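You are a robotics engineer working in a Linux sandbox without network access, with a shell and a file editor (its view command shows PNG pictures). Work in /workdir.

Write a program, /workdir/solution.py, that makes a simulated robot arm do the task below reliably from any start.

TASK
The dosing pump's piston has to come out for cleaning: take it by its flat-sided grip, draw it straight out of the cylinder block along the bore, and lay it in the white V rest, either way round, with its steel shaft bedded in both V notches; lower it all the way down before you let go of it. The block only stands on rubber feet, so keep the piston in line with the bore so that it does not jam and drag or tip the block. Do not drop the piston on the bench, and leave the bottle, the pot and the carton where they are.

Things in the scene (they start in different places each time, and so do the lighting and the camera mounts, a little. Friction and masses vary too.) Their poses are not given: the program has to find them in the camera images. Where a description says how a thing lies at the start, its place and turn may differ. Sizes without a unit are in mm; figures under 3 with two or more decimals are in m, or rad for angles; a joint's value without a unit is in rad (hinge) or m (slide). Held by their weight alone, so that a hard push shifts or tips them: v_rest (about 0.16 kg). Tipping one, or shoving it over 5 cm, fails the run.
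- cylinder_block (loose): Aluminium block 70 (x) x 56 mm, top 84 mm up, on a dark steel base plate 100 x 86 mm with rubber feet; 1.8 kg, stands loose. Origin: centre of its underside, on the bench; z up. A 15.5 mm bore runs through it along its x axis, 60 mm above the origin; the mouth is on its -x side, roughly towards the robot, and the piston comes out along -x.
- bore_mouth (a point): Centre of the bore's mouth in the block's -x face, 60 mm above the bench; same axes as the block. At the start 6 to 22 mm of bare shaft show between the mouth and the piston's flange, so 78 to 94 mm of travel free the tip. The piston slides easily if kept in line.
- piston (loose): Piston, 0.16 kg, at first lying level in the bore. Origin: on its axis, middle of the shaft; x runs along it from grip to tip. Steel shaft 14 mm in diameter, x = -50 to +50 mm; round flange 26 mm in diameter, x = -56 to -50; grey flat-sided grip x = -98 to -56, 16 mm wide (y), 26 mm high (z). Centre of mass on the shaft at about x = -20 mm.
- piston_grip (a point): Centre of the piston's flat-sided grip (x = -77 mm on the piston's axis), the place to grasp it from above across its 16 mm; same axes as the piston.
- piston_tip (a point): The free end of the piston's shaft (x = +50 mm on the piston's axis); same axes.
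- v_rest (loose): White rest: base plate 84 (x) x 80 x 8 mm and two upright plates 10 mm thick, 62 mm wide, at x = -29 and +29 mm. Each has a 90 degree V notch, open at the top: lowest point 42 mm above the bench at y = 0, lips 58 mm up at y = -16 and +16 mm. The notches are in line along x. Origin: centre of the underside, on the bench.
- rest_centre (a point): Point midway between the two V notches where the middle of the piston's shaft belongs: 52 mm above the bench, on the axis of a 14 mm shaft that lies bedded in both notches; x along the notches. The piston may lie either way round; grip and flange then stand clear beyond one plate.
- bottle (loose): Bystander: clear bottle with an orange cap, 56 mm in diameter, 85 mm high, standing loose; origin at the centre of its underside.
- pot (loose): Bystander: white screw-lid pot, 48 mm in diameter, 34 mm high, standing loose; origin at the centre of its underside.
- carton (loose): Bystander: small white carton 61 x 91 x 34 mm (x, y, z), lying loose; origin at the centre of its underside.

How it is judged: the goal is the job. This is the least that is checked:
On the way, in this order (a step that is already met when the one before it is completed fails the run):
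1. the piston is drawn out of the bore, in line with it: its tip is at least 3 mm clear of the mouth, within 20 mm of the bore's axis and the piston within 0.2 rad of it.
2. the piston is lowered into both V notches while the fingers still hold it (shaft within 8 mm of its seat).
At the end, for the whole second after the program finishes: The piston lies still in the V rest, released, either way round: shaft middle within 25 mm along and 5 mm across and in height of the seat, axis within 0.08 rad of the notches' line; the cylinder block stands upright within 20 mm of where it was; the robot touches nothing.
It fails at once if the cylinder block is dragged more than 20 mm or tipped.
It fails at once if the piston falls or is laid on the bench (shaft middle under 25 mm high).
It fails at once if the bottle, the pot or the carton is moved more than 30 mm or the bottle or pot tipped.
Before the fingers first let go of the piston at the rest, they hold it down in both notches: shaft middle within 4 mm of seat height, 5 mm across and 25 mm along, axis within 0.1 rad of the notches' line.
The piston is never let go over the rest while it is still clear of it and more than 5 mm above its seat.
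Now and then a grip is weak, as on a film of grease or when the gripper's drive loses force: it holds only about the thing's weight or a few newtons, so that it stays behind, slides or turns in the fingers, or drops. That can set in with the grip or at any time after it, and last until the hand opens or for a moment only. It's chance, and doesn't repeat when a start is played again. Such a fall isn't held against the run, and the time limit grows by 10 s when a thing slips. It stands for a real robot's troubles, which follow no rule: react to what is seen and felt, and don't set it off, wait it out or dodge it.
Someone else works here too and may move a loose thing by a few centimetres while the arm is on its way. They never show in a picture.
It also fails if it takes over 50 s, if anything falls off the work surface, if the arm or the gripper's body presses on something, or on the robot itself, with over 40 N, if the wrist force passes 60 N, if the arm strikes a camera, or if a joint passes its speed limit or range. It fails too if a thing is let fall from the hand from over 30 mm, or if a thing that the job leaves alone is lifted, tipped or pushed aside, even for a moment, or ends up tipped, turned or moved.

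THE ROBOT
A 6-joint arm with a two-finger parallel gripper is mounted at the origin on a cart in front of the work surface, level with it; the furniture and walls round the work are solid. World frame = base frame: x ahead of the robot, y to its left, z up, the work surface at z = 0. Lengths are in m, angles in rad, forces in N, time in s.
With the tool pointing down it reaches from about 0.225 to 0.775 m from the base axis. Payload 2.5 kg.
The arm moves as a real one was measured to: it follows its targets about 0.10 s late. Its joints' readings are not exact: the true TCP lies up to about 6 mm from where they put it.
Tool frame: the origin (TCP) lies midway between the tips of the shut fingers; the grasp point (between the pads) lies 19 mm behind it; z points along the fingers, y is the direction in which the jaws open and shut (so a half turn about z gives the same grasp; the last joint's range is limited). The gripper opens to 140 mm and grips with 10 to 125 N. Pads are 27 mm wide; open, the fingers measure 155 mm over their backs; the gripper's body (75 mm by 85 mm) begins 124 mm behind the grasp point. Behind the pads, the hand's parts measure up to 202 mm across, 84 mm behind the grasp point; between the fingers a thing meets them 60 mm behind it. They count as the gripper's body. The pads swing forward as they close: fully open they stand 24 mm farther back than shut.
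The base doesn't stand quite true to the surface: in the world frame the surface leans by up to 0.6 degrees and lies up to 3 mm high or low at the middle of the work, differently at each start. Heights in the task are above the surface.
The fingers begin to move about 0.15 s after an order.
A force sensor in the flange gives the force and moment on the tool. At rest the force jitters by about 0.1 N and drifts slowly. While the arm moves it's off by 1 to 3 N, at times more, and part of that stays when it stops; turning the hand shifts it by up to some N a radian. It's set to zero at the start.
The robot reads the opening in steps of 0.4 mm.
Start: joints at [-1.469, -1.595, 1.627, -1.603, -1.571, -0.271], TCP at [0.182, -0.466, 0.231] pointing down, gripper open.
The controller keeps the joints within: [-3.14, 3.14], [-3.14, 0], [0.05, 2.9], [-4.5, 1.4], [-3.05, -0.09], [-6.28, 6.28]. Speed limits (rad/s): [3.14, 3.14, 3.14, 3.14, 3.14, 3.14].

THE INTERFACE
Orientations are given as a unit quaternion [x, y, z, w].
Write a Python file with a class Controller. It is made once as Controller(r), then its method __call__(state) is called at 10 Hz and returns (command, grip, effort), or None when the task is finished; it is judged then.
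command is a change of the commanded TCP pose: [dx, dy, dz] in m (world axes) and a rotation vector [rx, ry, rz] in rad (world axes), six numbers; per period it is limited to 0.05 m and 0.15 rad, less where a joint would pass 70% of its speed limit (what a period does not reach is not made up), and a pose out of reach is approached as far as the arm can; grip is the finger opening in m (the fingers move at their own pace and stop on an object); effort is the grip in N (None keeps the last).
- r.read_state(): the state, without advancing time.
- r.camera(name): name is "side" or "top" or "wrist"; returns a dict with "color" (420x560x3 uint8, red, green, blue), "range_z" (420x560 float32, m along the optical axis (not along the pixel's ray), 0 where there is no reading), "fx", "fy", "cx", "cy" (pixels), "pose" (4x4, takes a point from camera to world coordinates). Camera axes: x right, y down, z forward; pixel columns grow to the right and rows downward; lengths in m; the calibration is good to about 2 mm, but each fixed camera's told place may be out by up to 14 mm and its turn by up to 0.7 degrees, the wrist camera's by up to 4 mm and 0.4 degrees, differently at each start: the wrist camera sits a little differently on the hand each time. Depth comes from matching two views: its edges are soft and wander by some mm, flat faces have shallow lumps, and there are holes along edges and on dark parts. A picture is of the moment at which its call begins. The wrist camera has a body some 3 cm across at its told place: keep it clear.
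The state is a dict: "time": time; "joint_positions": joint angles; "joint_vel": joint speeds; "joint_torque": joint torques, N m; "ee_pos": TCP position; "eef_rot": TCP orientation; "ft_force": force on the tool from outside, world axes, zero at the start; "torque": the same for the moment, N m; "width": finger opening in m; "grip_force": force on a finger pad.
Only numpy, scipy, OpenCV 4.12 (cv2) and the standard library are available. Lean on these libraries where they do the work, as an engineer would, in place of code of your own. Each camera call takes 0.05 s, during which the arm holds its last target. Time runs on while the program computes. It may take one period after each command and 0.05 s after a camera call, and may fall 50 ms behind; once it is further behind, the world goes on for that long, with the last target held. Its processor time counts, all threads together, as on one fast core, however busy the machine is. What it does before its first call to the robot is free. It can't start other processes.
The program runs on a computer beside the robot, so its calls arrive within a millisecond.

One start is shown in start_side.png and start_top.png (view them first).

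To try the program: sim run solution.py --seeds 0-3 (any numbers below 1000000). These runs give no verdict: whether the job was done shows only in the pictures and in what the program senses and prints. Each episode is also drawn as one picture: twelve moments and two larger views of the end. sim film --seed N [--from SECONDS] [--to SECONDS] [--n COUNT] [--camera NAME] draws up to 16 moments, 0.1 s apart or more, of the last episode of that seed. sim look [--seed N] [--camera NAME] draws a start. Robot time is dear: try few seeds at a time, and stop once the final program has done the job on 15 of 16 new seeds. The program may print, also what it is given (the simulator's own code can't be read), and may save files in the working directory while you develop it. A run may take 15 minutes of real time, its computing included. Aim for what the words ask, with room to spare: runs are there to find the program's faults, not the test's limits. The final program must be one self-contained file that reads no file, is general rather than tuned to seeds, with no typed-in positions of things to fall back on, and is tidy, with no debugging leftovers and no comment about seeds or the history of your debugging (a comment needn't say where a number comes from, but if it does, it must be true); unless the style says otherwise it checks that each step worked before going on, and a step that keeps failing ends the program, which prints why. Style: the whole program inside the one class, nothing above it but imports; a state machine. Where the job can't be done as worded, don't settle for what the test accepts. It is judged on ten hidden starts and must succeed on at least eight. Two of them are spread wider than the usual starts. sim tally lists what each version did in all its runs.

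```bash
cd /workdir; ls -la; sim --help; nproc; python3 -V
```

View /workdir/start_side.png

View /workdir/start_top.png

```text
total 700
drwxr-xr-x  3 agent agent   4096 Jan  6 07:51 .
drwxr-xr-x 23 root  root    4096 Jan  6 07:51 ..
drwxr-xr-x  2 agent agent   4096 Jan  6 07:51 pics
-rw-r--r--  1 agent agent 306743 Jan  1  1970 start_side.png
-rw-r--r--  1 agent agent 393314 Jan  1  1970 start_top.png
usage: sim [-h] {run,look,film,tally} ...

positional arguments:
  {run,look,film,tally}

options:
  -h, --help            show this help message and exit
4
Python 3.13.15
```

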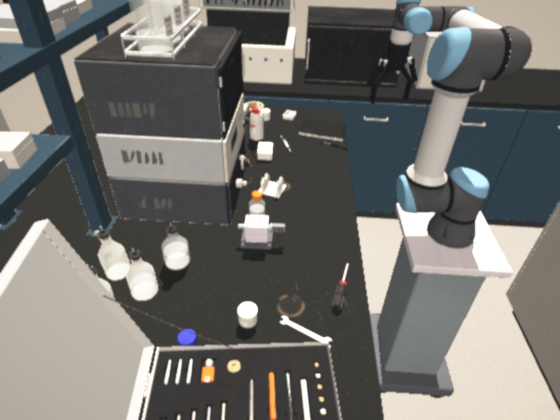

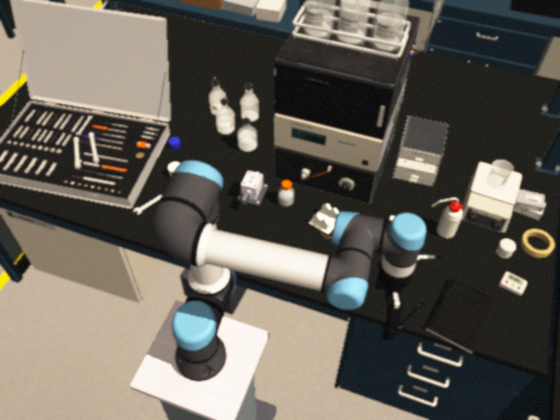

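```bash
cd /workdir; for c in run look film tally; do sim $c --help; done; ls pics; python3 -c "import numpy,scipy,cv2;print(numpy.__version__,scipy.__version__,cv2.__version__)"; python3 -c "import matplotlib; print('mpl')"; sim tally
```

```text
usage: sim run [-h] [--seeds SEEDS] [--film] program

positional arguments:
  program

options:
  -h, --help     show this help message and exit
  --seeds SEEDS
  --film
usage: sim look [-h] [--seed SEED] [--camera CAMERA]

options:
  -h, --help       show this help message and exit
  --seed SEED
  --camera CAMERA
usage: sim film [-h] [--seed SEED] [--from START] [--to STOP] [--n N]
                [--camera CAMERA]

options:
  -h, --help       show this help message and exit
  --seed SEED
  --from START
  --to STOP
  --n N
  --camera CAMERA
usage: sim tally [-h] [program]

positional arguments:
  program

options:
  -h, --help  show this help message and exit
2.3.5 1.16.1 4.12.0
no runs yet
Traceback (most recent call last):
  File "<string>", line 1, in <module>
    import matplotlib; print('mpl')
    ^^^^^^^^^^^^^^^^^
ModuleNotFoundError: No module named 'matplotlib'
```

```bash
cd /workdir; mkdir -p dev data; cat > dev/grab.py <<'E'
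import numpy as np, pickle, os, glob
class Controller:
    def __init__(s,r): s.r=r
    def __call__(s,st):
        d={'st':st}
        for n in ('side','top','wrist'): d[n]=s.r.camera(n)
        k=len(glob.glob('/workdir/data/g*.pkl'))
        pickle.dump(d,open('/workdir/data/g%d.pkl'%k,'wb'))
        np.set_printoptions(precision=4,suppress=True)
        print(st)
        for n in ('side','top','wrist'): print(n,{k:v for k,v in d[n].items() if k not in('color','range_z')})
        return None
E
sim run dev/grab.py --seeds 0; ls data pics; for s in 1 2 3 4 5; do sim look --seed $s; done
```

```text
seed 0: ran (1.45 s)
  peaks (forces smoothed over 0.04 s; joint_speed as a share of its limit): {'wrist_N': 0.02, 'joint_speed': 0.0}
  printed:
    {'time': 0.0, 'joint_positions': array([-1.4693, -1.5945,  1.6272, -1.6035, -1.5708, -0.2713]), 'joint_vel': array([ 0.0014, -0.0006, -0.0024, -0.0015, -0.0019, -0.0006]), 'joint_torque': array([ -0.0697, -22.2056, -23.7386,  -2.6997,  -0.014 ,   0.013 ]), 'ee_pos': array([ 0.1821, -0.4657,  0.2312]), 'eef_rot': array([ 0.8259, -0.5638, -0.    , -0.    ]), 'ft_force': array([0., 0., 0.]), 'torque': array([-0.0001, -0.0009,  0.0006]), 'grip_force': 0.0, 'width': 0.13986}
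    side {'fx': 392.39905863548523, 'fy': 392.39905863548523, 'cx': 279.4693734525332, 'cy': 204.76893831165862, 'pose': array([[-0.9995, -0.0158,  0.0276,  0.5137],
           [-0.0314,  0.6175, -0.7859,  0.9973],
           [-0.0046, -0.7864, -0.6177,  0.882 ],
           [ 0.    ,  0.    ,  0.    ,  1.    ]])}
    top {'fx': 562.3495790541128, 'fy': 562.3495790541128, 'cx': 273.8864815051158, 'cy': 209.55813889403575, 'pose': array([[ 0.3284, -0.7402,  0.5867, -0.5605],
           [-0.9445, -0.2552,  0.2067, -0.4298],
           [-0.0033, -0.622 , -0.783 ,  1.5899],
           [ 0.    ,  0.    ,  0.    ,  1.    ]])}
    wrist {'fx': 368.7173578108377, 'fy': 368.7173578108377, 'cx': 285.95563856797946, 'cy': 215.67370202288254, 'pose': array([[-0.9317, -0.3561, -0.0714,  0.2095],
           [-0.3631,  0.9135,  0.1833, -0.5248],
           [-0.0001,  0.1967, -0.9805,  0.4542],
           [ 0.    ,  0.    ,  0.    ,  1.    ]])}
1 run
data:
g0.pkl

pics:
picture: /workdir/pics/look_1.png
picture: /workdir/pics/look_2.png
picture: /workdir/pics/look_3.png
picture: /workdir/pics/look_4.png
picture: /workdir/pics/look_5.png
```

```bash
cd /workdir; python3 -c "
import cv2,numpy as np,pickle
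ims=[cv2.imread('pics/look_%d.png'%i) for i in range(1,6)]
print([i.shape for i in ims])
d=pickle.load(open('data/g0.pkl','rb'))
rows=[]
for n in ('side','top','wrist'):
    c=d[n]; z=c['range_z']; v,u=np.mgrid[:420,:560]
    P=np.stack([(u-c['cx'])/c['fx']*z,(v-c['cy'])/c['fy']*z,z],-1)@c['pose'][:3,:3].T+c['pose'][:3,3]
    h=cv2.applyColorMap(np.clip((P[...,2]+.02)/.14*255,0,255).astype(np.uint8),cv2.COLORMAP_JET);h[z==0]=0
    rows.append(np.hstack([c['color'][...,::-1],h]))
cv2.imwrite('pics/a.png',np.vstack(rows))
"
```

View /workdir/pics/a.png

View /workdir/pics/look_1.png

```text
[(420, 560, 3), (420, 560, 3), (420, 560, 3), (420, 560, 3), (420, 560, 3)]
```

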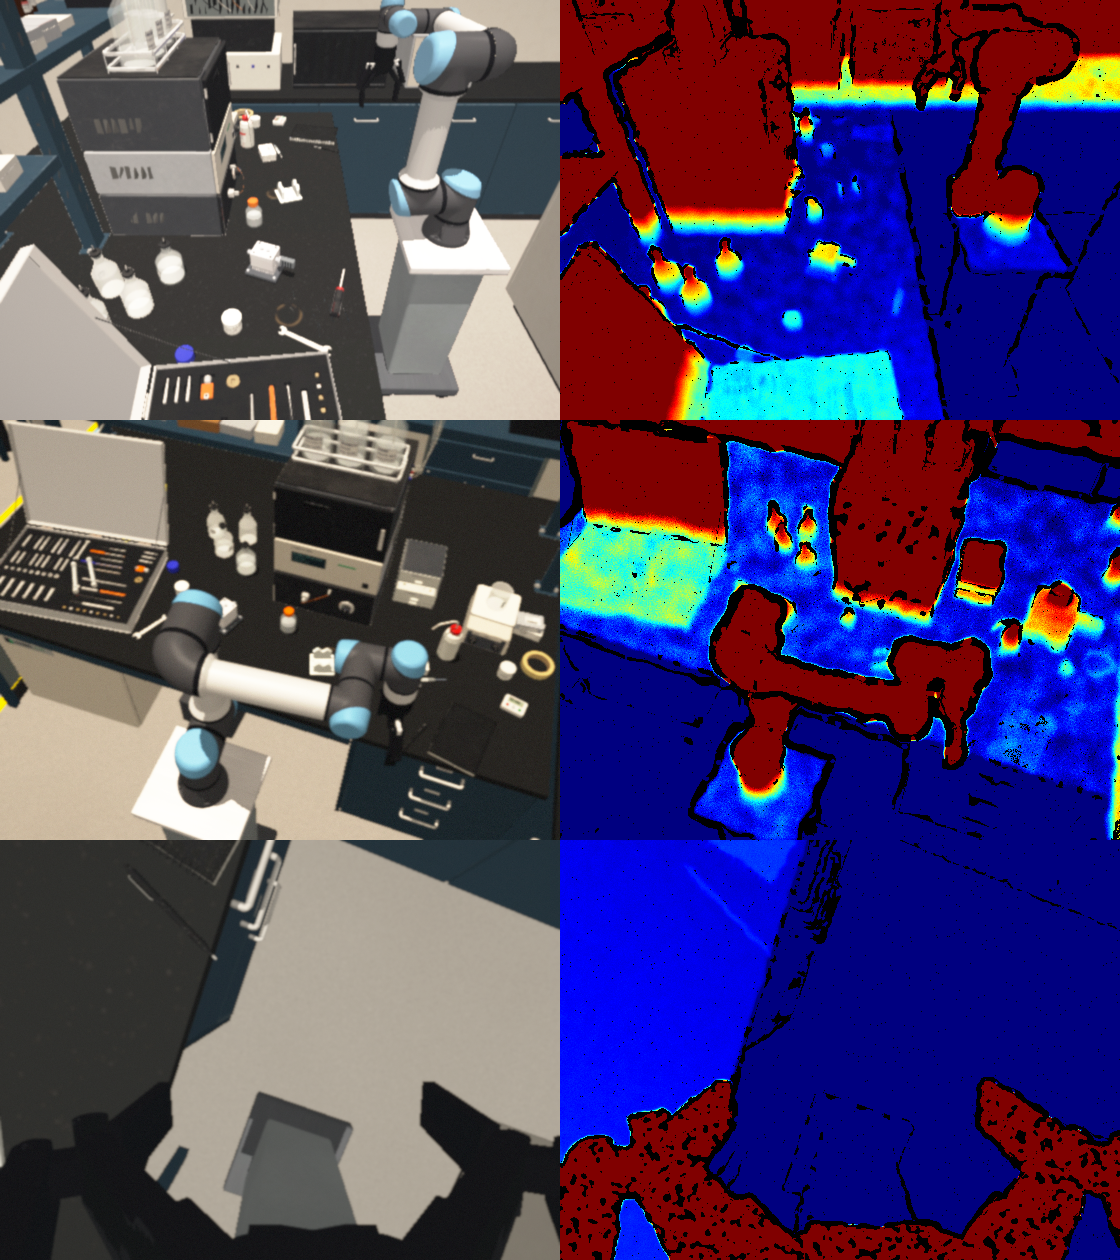

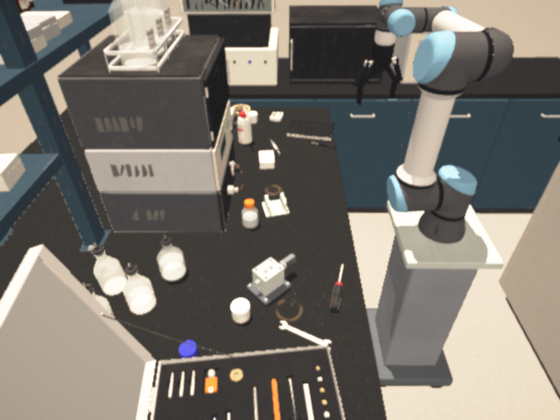

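```bash
cd /workdir; for s in 6 7 8 9 10 11 12; do sim look --seed $s >/dev/null; done; python3 -c "
import cv2,numpy as np,pickle
ims=[cv2.resize(cv2.imread('pics/look_%d.png'%i)[110:350,170:370],None,fx=2,fy=2,interpolation=cv2.INTER_CUBIC) for i in range(1,13)]
cv2.imwrite('pics/b.png',np.vstack([np.hstack(ims[i:i+4]) for i in (0,4,8)]))
d=pickle.load(open('data/g0.pkl','rb'))
rows=[]
for n in ('side','top'):
    c=d[n]; z=c['range_z']; v,u=np.mgrid[:420,:560]
    P=np.stack([(u-c['cx'])/c['fx']*z,(v-c['cy'])/c['fy']*z,z],-1)@c['pose'][:3,:3].T+c['pose'][:3,3]
    m=(z>0)&(P[...,2]>-.05)&(P[...,0]>0)&(P[...,0]<1)&(abs(P[...,1])<.7)
    p=P[m];col=c['color'][m][:,::-1];o=np.argsort(p[:,2]);p=p[o];col=col[o]
    A=np.zeros((500,700,3),np.uint8);B=A.copy()
    hc=cv2.applyColorMap(np.clip((p[:,2]+.02)/.3*255,0,255).astype(np.uint8)[:,None],cv2.COLORMAP_JET)[:,0]
    for a in(0,1):
      for b in (0,1):
        i=np.clip(((1-p[:,0])*500).astype(int)+a,0,499);j=np.clip(((.7-p[:,1])*500).astype(int)+b,0,699)
        A[i,j]=col;B[i,j]=hc
    for I in (A,B):
      I[::50,::5]=200;I[::5,::50]=200
    rows.append(np.hstack([A,B]))
cv2.imwrite('pics/a.png',np.vstack(rows))
"
```

View /workdir/pics/b.png

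View /workdir/pics/a.png

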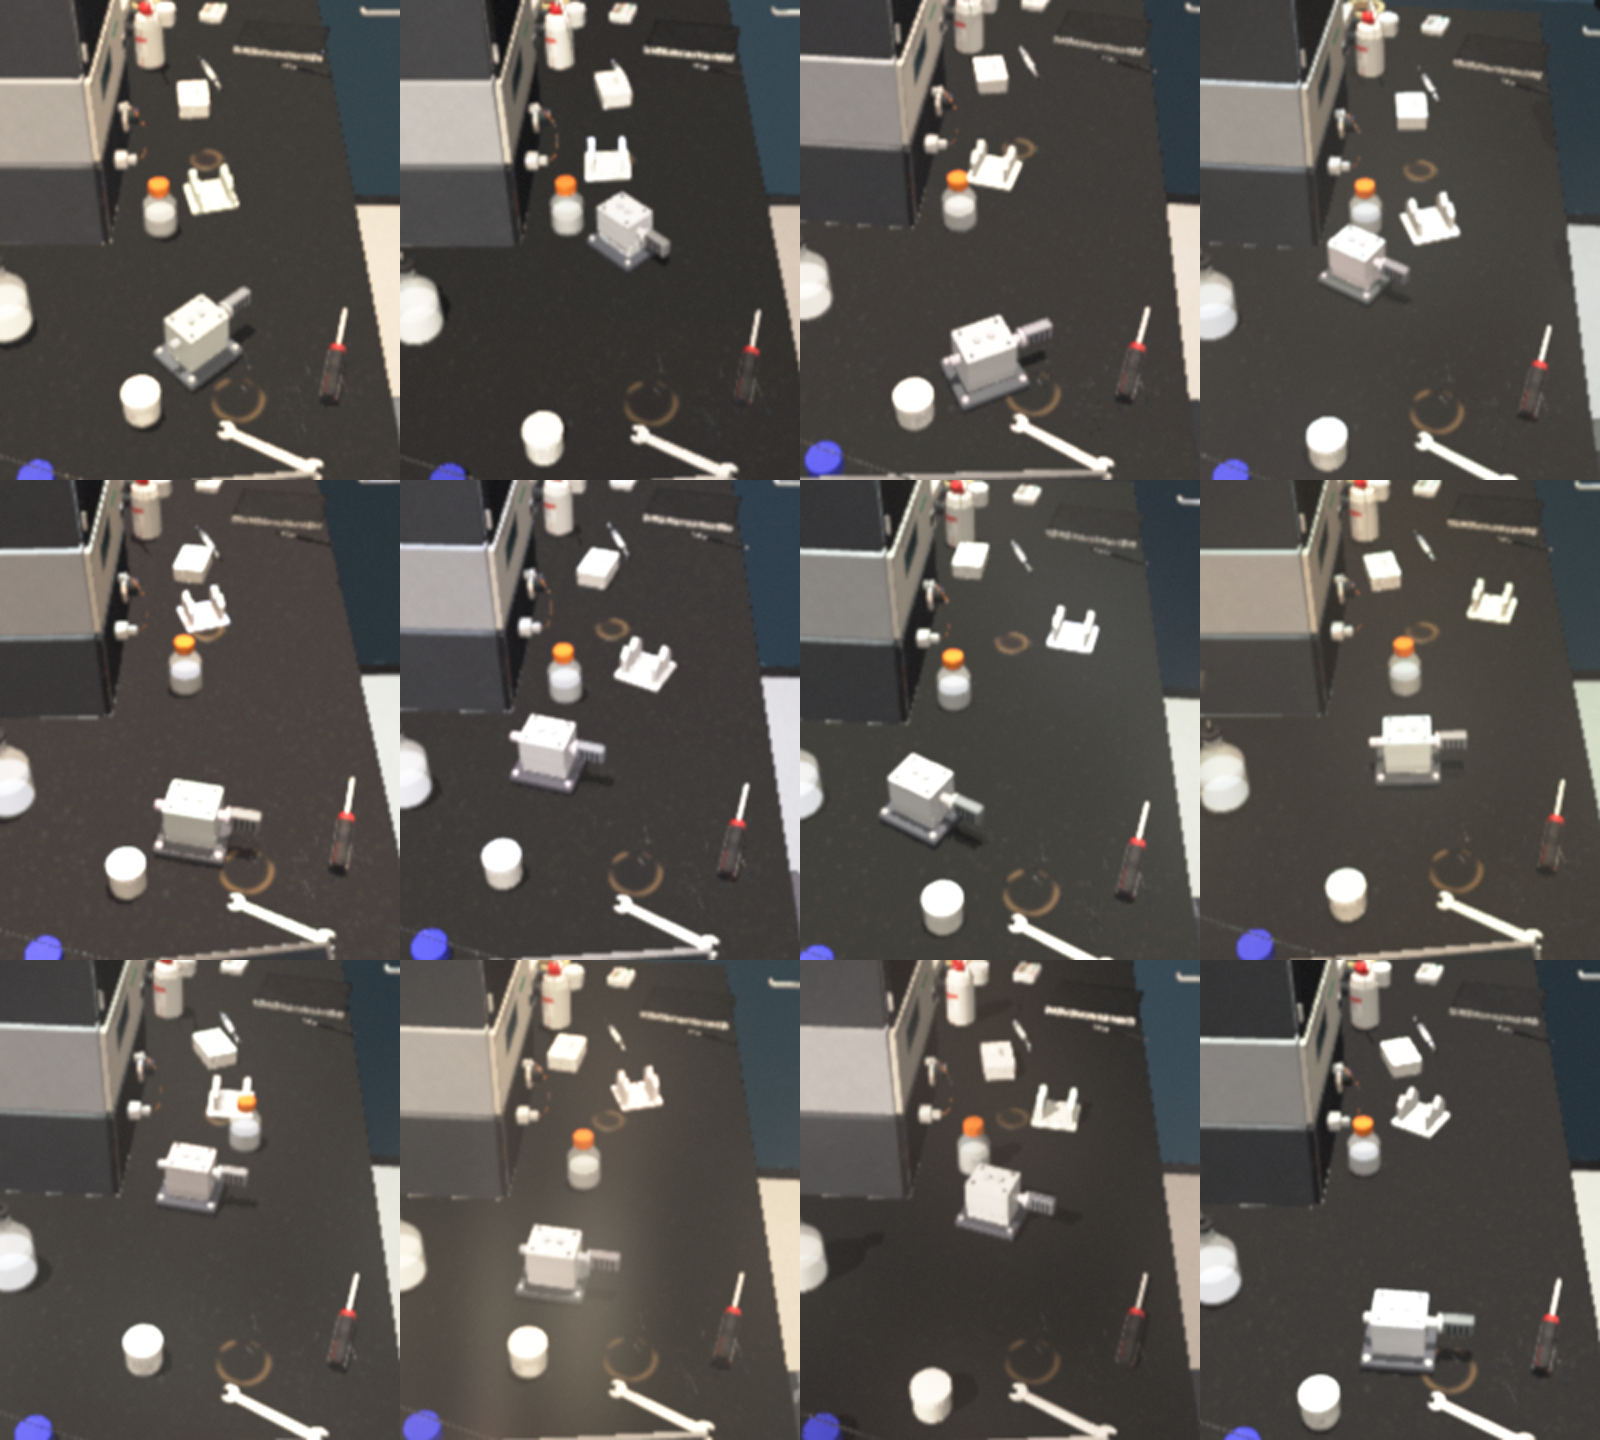

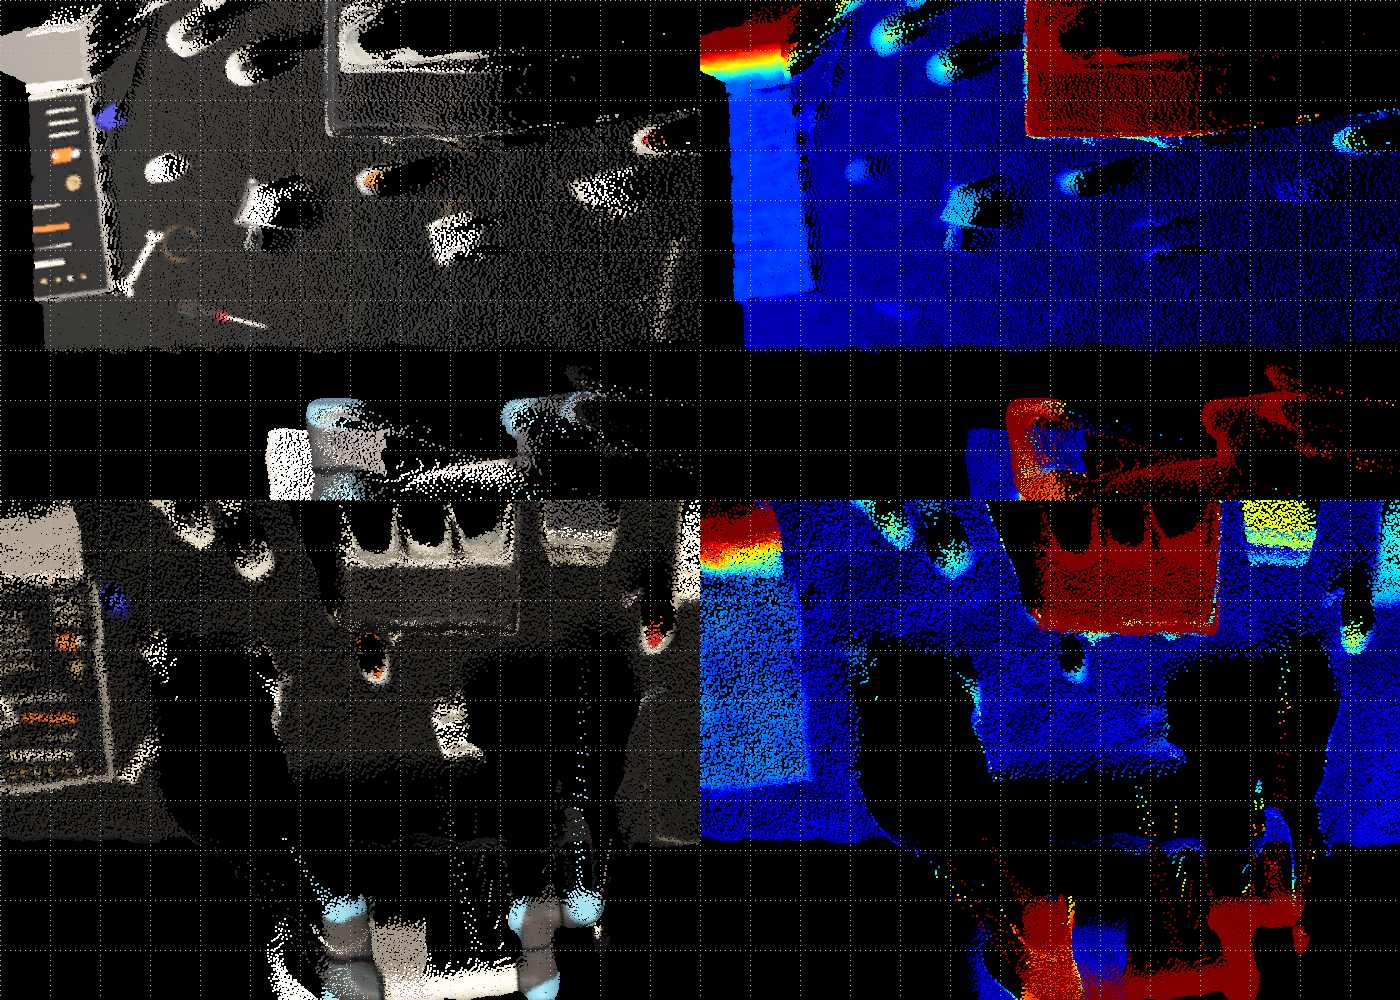

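```bash
cd /workdir; cat > dev/scout.py <<'E'
import numpy as np, pickle, glob
from scipy.spatial.transform import Rotation as R
def down(y): return R.from_euler('z',y)*R.from_euler('x',np.pi)
class Controller:
    def __init__(s,r):
        s.r=r; s.g=None; s.log=[]; s.shots=[]; s.w=0.14
    def move(s,p,yaw,v=0.4):
        p=np.array(p); d=p-s.p; rv=(down(yaw)*s.R.inv()).as_rotvec()
        n=int(max(np.linalg.norm(d)/v*15,np.linalg.norm(rv)/1.0*15,4))+1
        f=np.diff((1-np.cos(np.linspace(0,np.pi,n+1)))/2)
        for a in f: yield np.r_[d*a,rv*a]
        s.p=p; s.R=down(yaw)
        for i in range(4): yield np.zeros(6)
        print('err',np.round((s.st['ee_pos']-p)*1e3,2),s.st['ft_force'].round(2),s.st['time'])
    def shot(s): s.shots.append((s.r.read_state(),s.r.camera('wrist')))
    def run(s):
        s.p=s.st['ee_pos'].copy(); s.R=R.from_quat(s.st['eef_rot']); s.w=0.045
        yield from s.move([.45,-.22,.25],0); s.shot()
        yield from s.move([.47,-.19,.13],0); s.shot()
        yield from s.move([.45,.2,.25],0); s.shot()
        yield from s.move([.50,.28,.13],0.3); s.shot()
        for w in (0.016,0.0):
            s.w=w
            for i in range(8): yield np.zeros(6)
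            s.shot()
        k=len(glob.glob('/workdir/data/s*.pkl'))
        pickle.dump((s.shots,s.log),open('/workdir/data/s%d.pkl'%k,'wb'))
    def __call__(s,st):
        s.st=st
        if s.g is None: s.g=s.run()
        c=next(s.g,None)
        s.log.append((st,c))
        return None if c is None else (c,s.w,40)
E
sim run dev/scout.py --seeds 0
cat > dev/show.py <<'E'
import cv2,numpy as np,pickle,sys
def cloud(c):
    z=c['range_z']; v,u=np.mgrid[:420,:560]
    return np.stack([(u-c['cx'])/c['fx']*z,(v-c['cy'])/c['fy']*z,z],-1)@c['pose'][:3,:3].T+c['pose'][:3,3]
def pair(c,lo=-.01,hi=.1):
    P=cloud(c)
    h=cv2.applyColorMap(np.clip((P[...,2]-lo)/(hi-lo)*255,0,255).astype(np.uint8),cv2.COLORMAP_JET);h[c['range_z']==0]=0
    return np.hstack([c['color'][...,::-1],h])
E
python3 -c "
import sys;sys.path.insert(0,'dev')
from show import *
sh,log=pickle.load(open('data/s0.pkl','rb'))
p=[pair(c) for s,c in sh]
cv2.imwrite('pics/a.png',np.vstack(p[:3]));cv2.imwrite('pics/b.png',np.vstack(p[3:]))
"
```

View /workdir/pics/a.png

View /workdir/pics/b.png

```text
seed 0: ran (9.3 s)
  peaks (forces smoothed over 0.04 s; joint_speed as a share of its limit): {'wrist_N': 2.61, 'joint_speed': 0.28}
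  printed:
    err [0. 0. 0.] [-9.24 -3.84 -0.47] 2.2
    err [ 0.  0. -0.] [-8.64 -3.79 -0.06] 3.15
    err [-0.01  0.01 -0.  ] [-9.2  -4.15 -0.59] 5.2
    err [-0.   -0.01 -0.01] [-10.19  -6.06   0.04] 6.25
seed 0 drawn, picture: /workdir/pics/film_2_0.png
1 run
```

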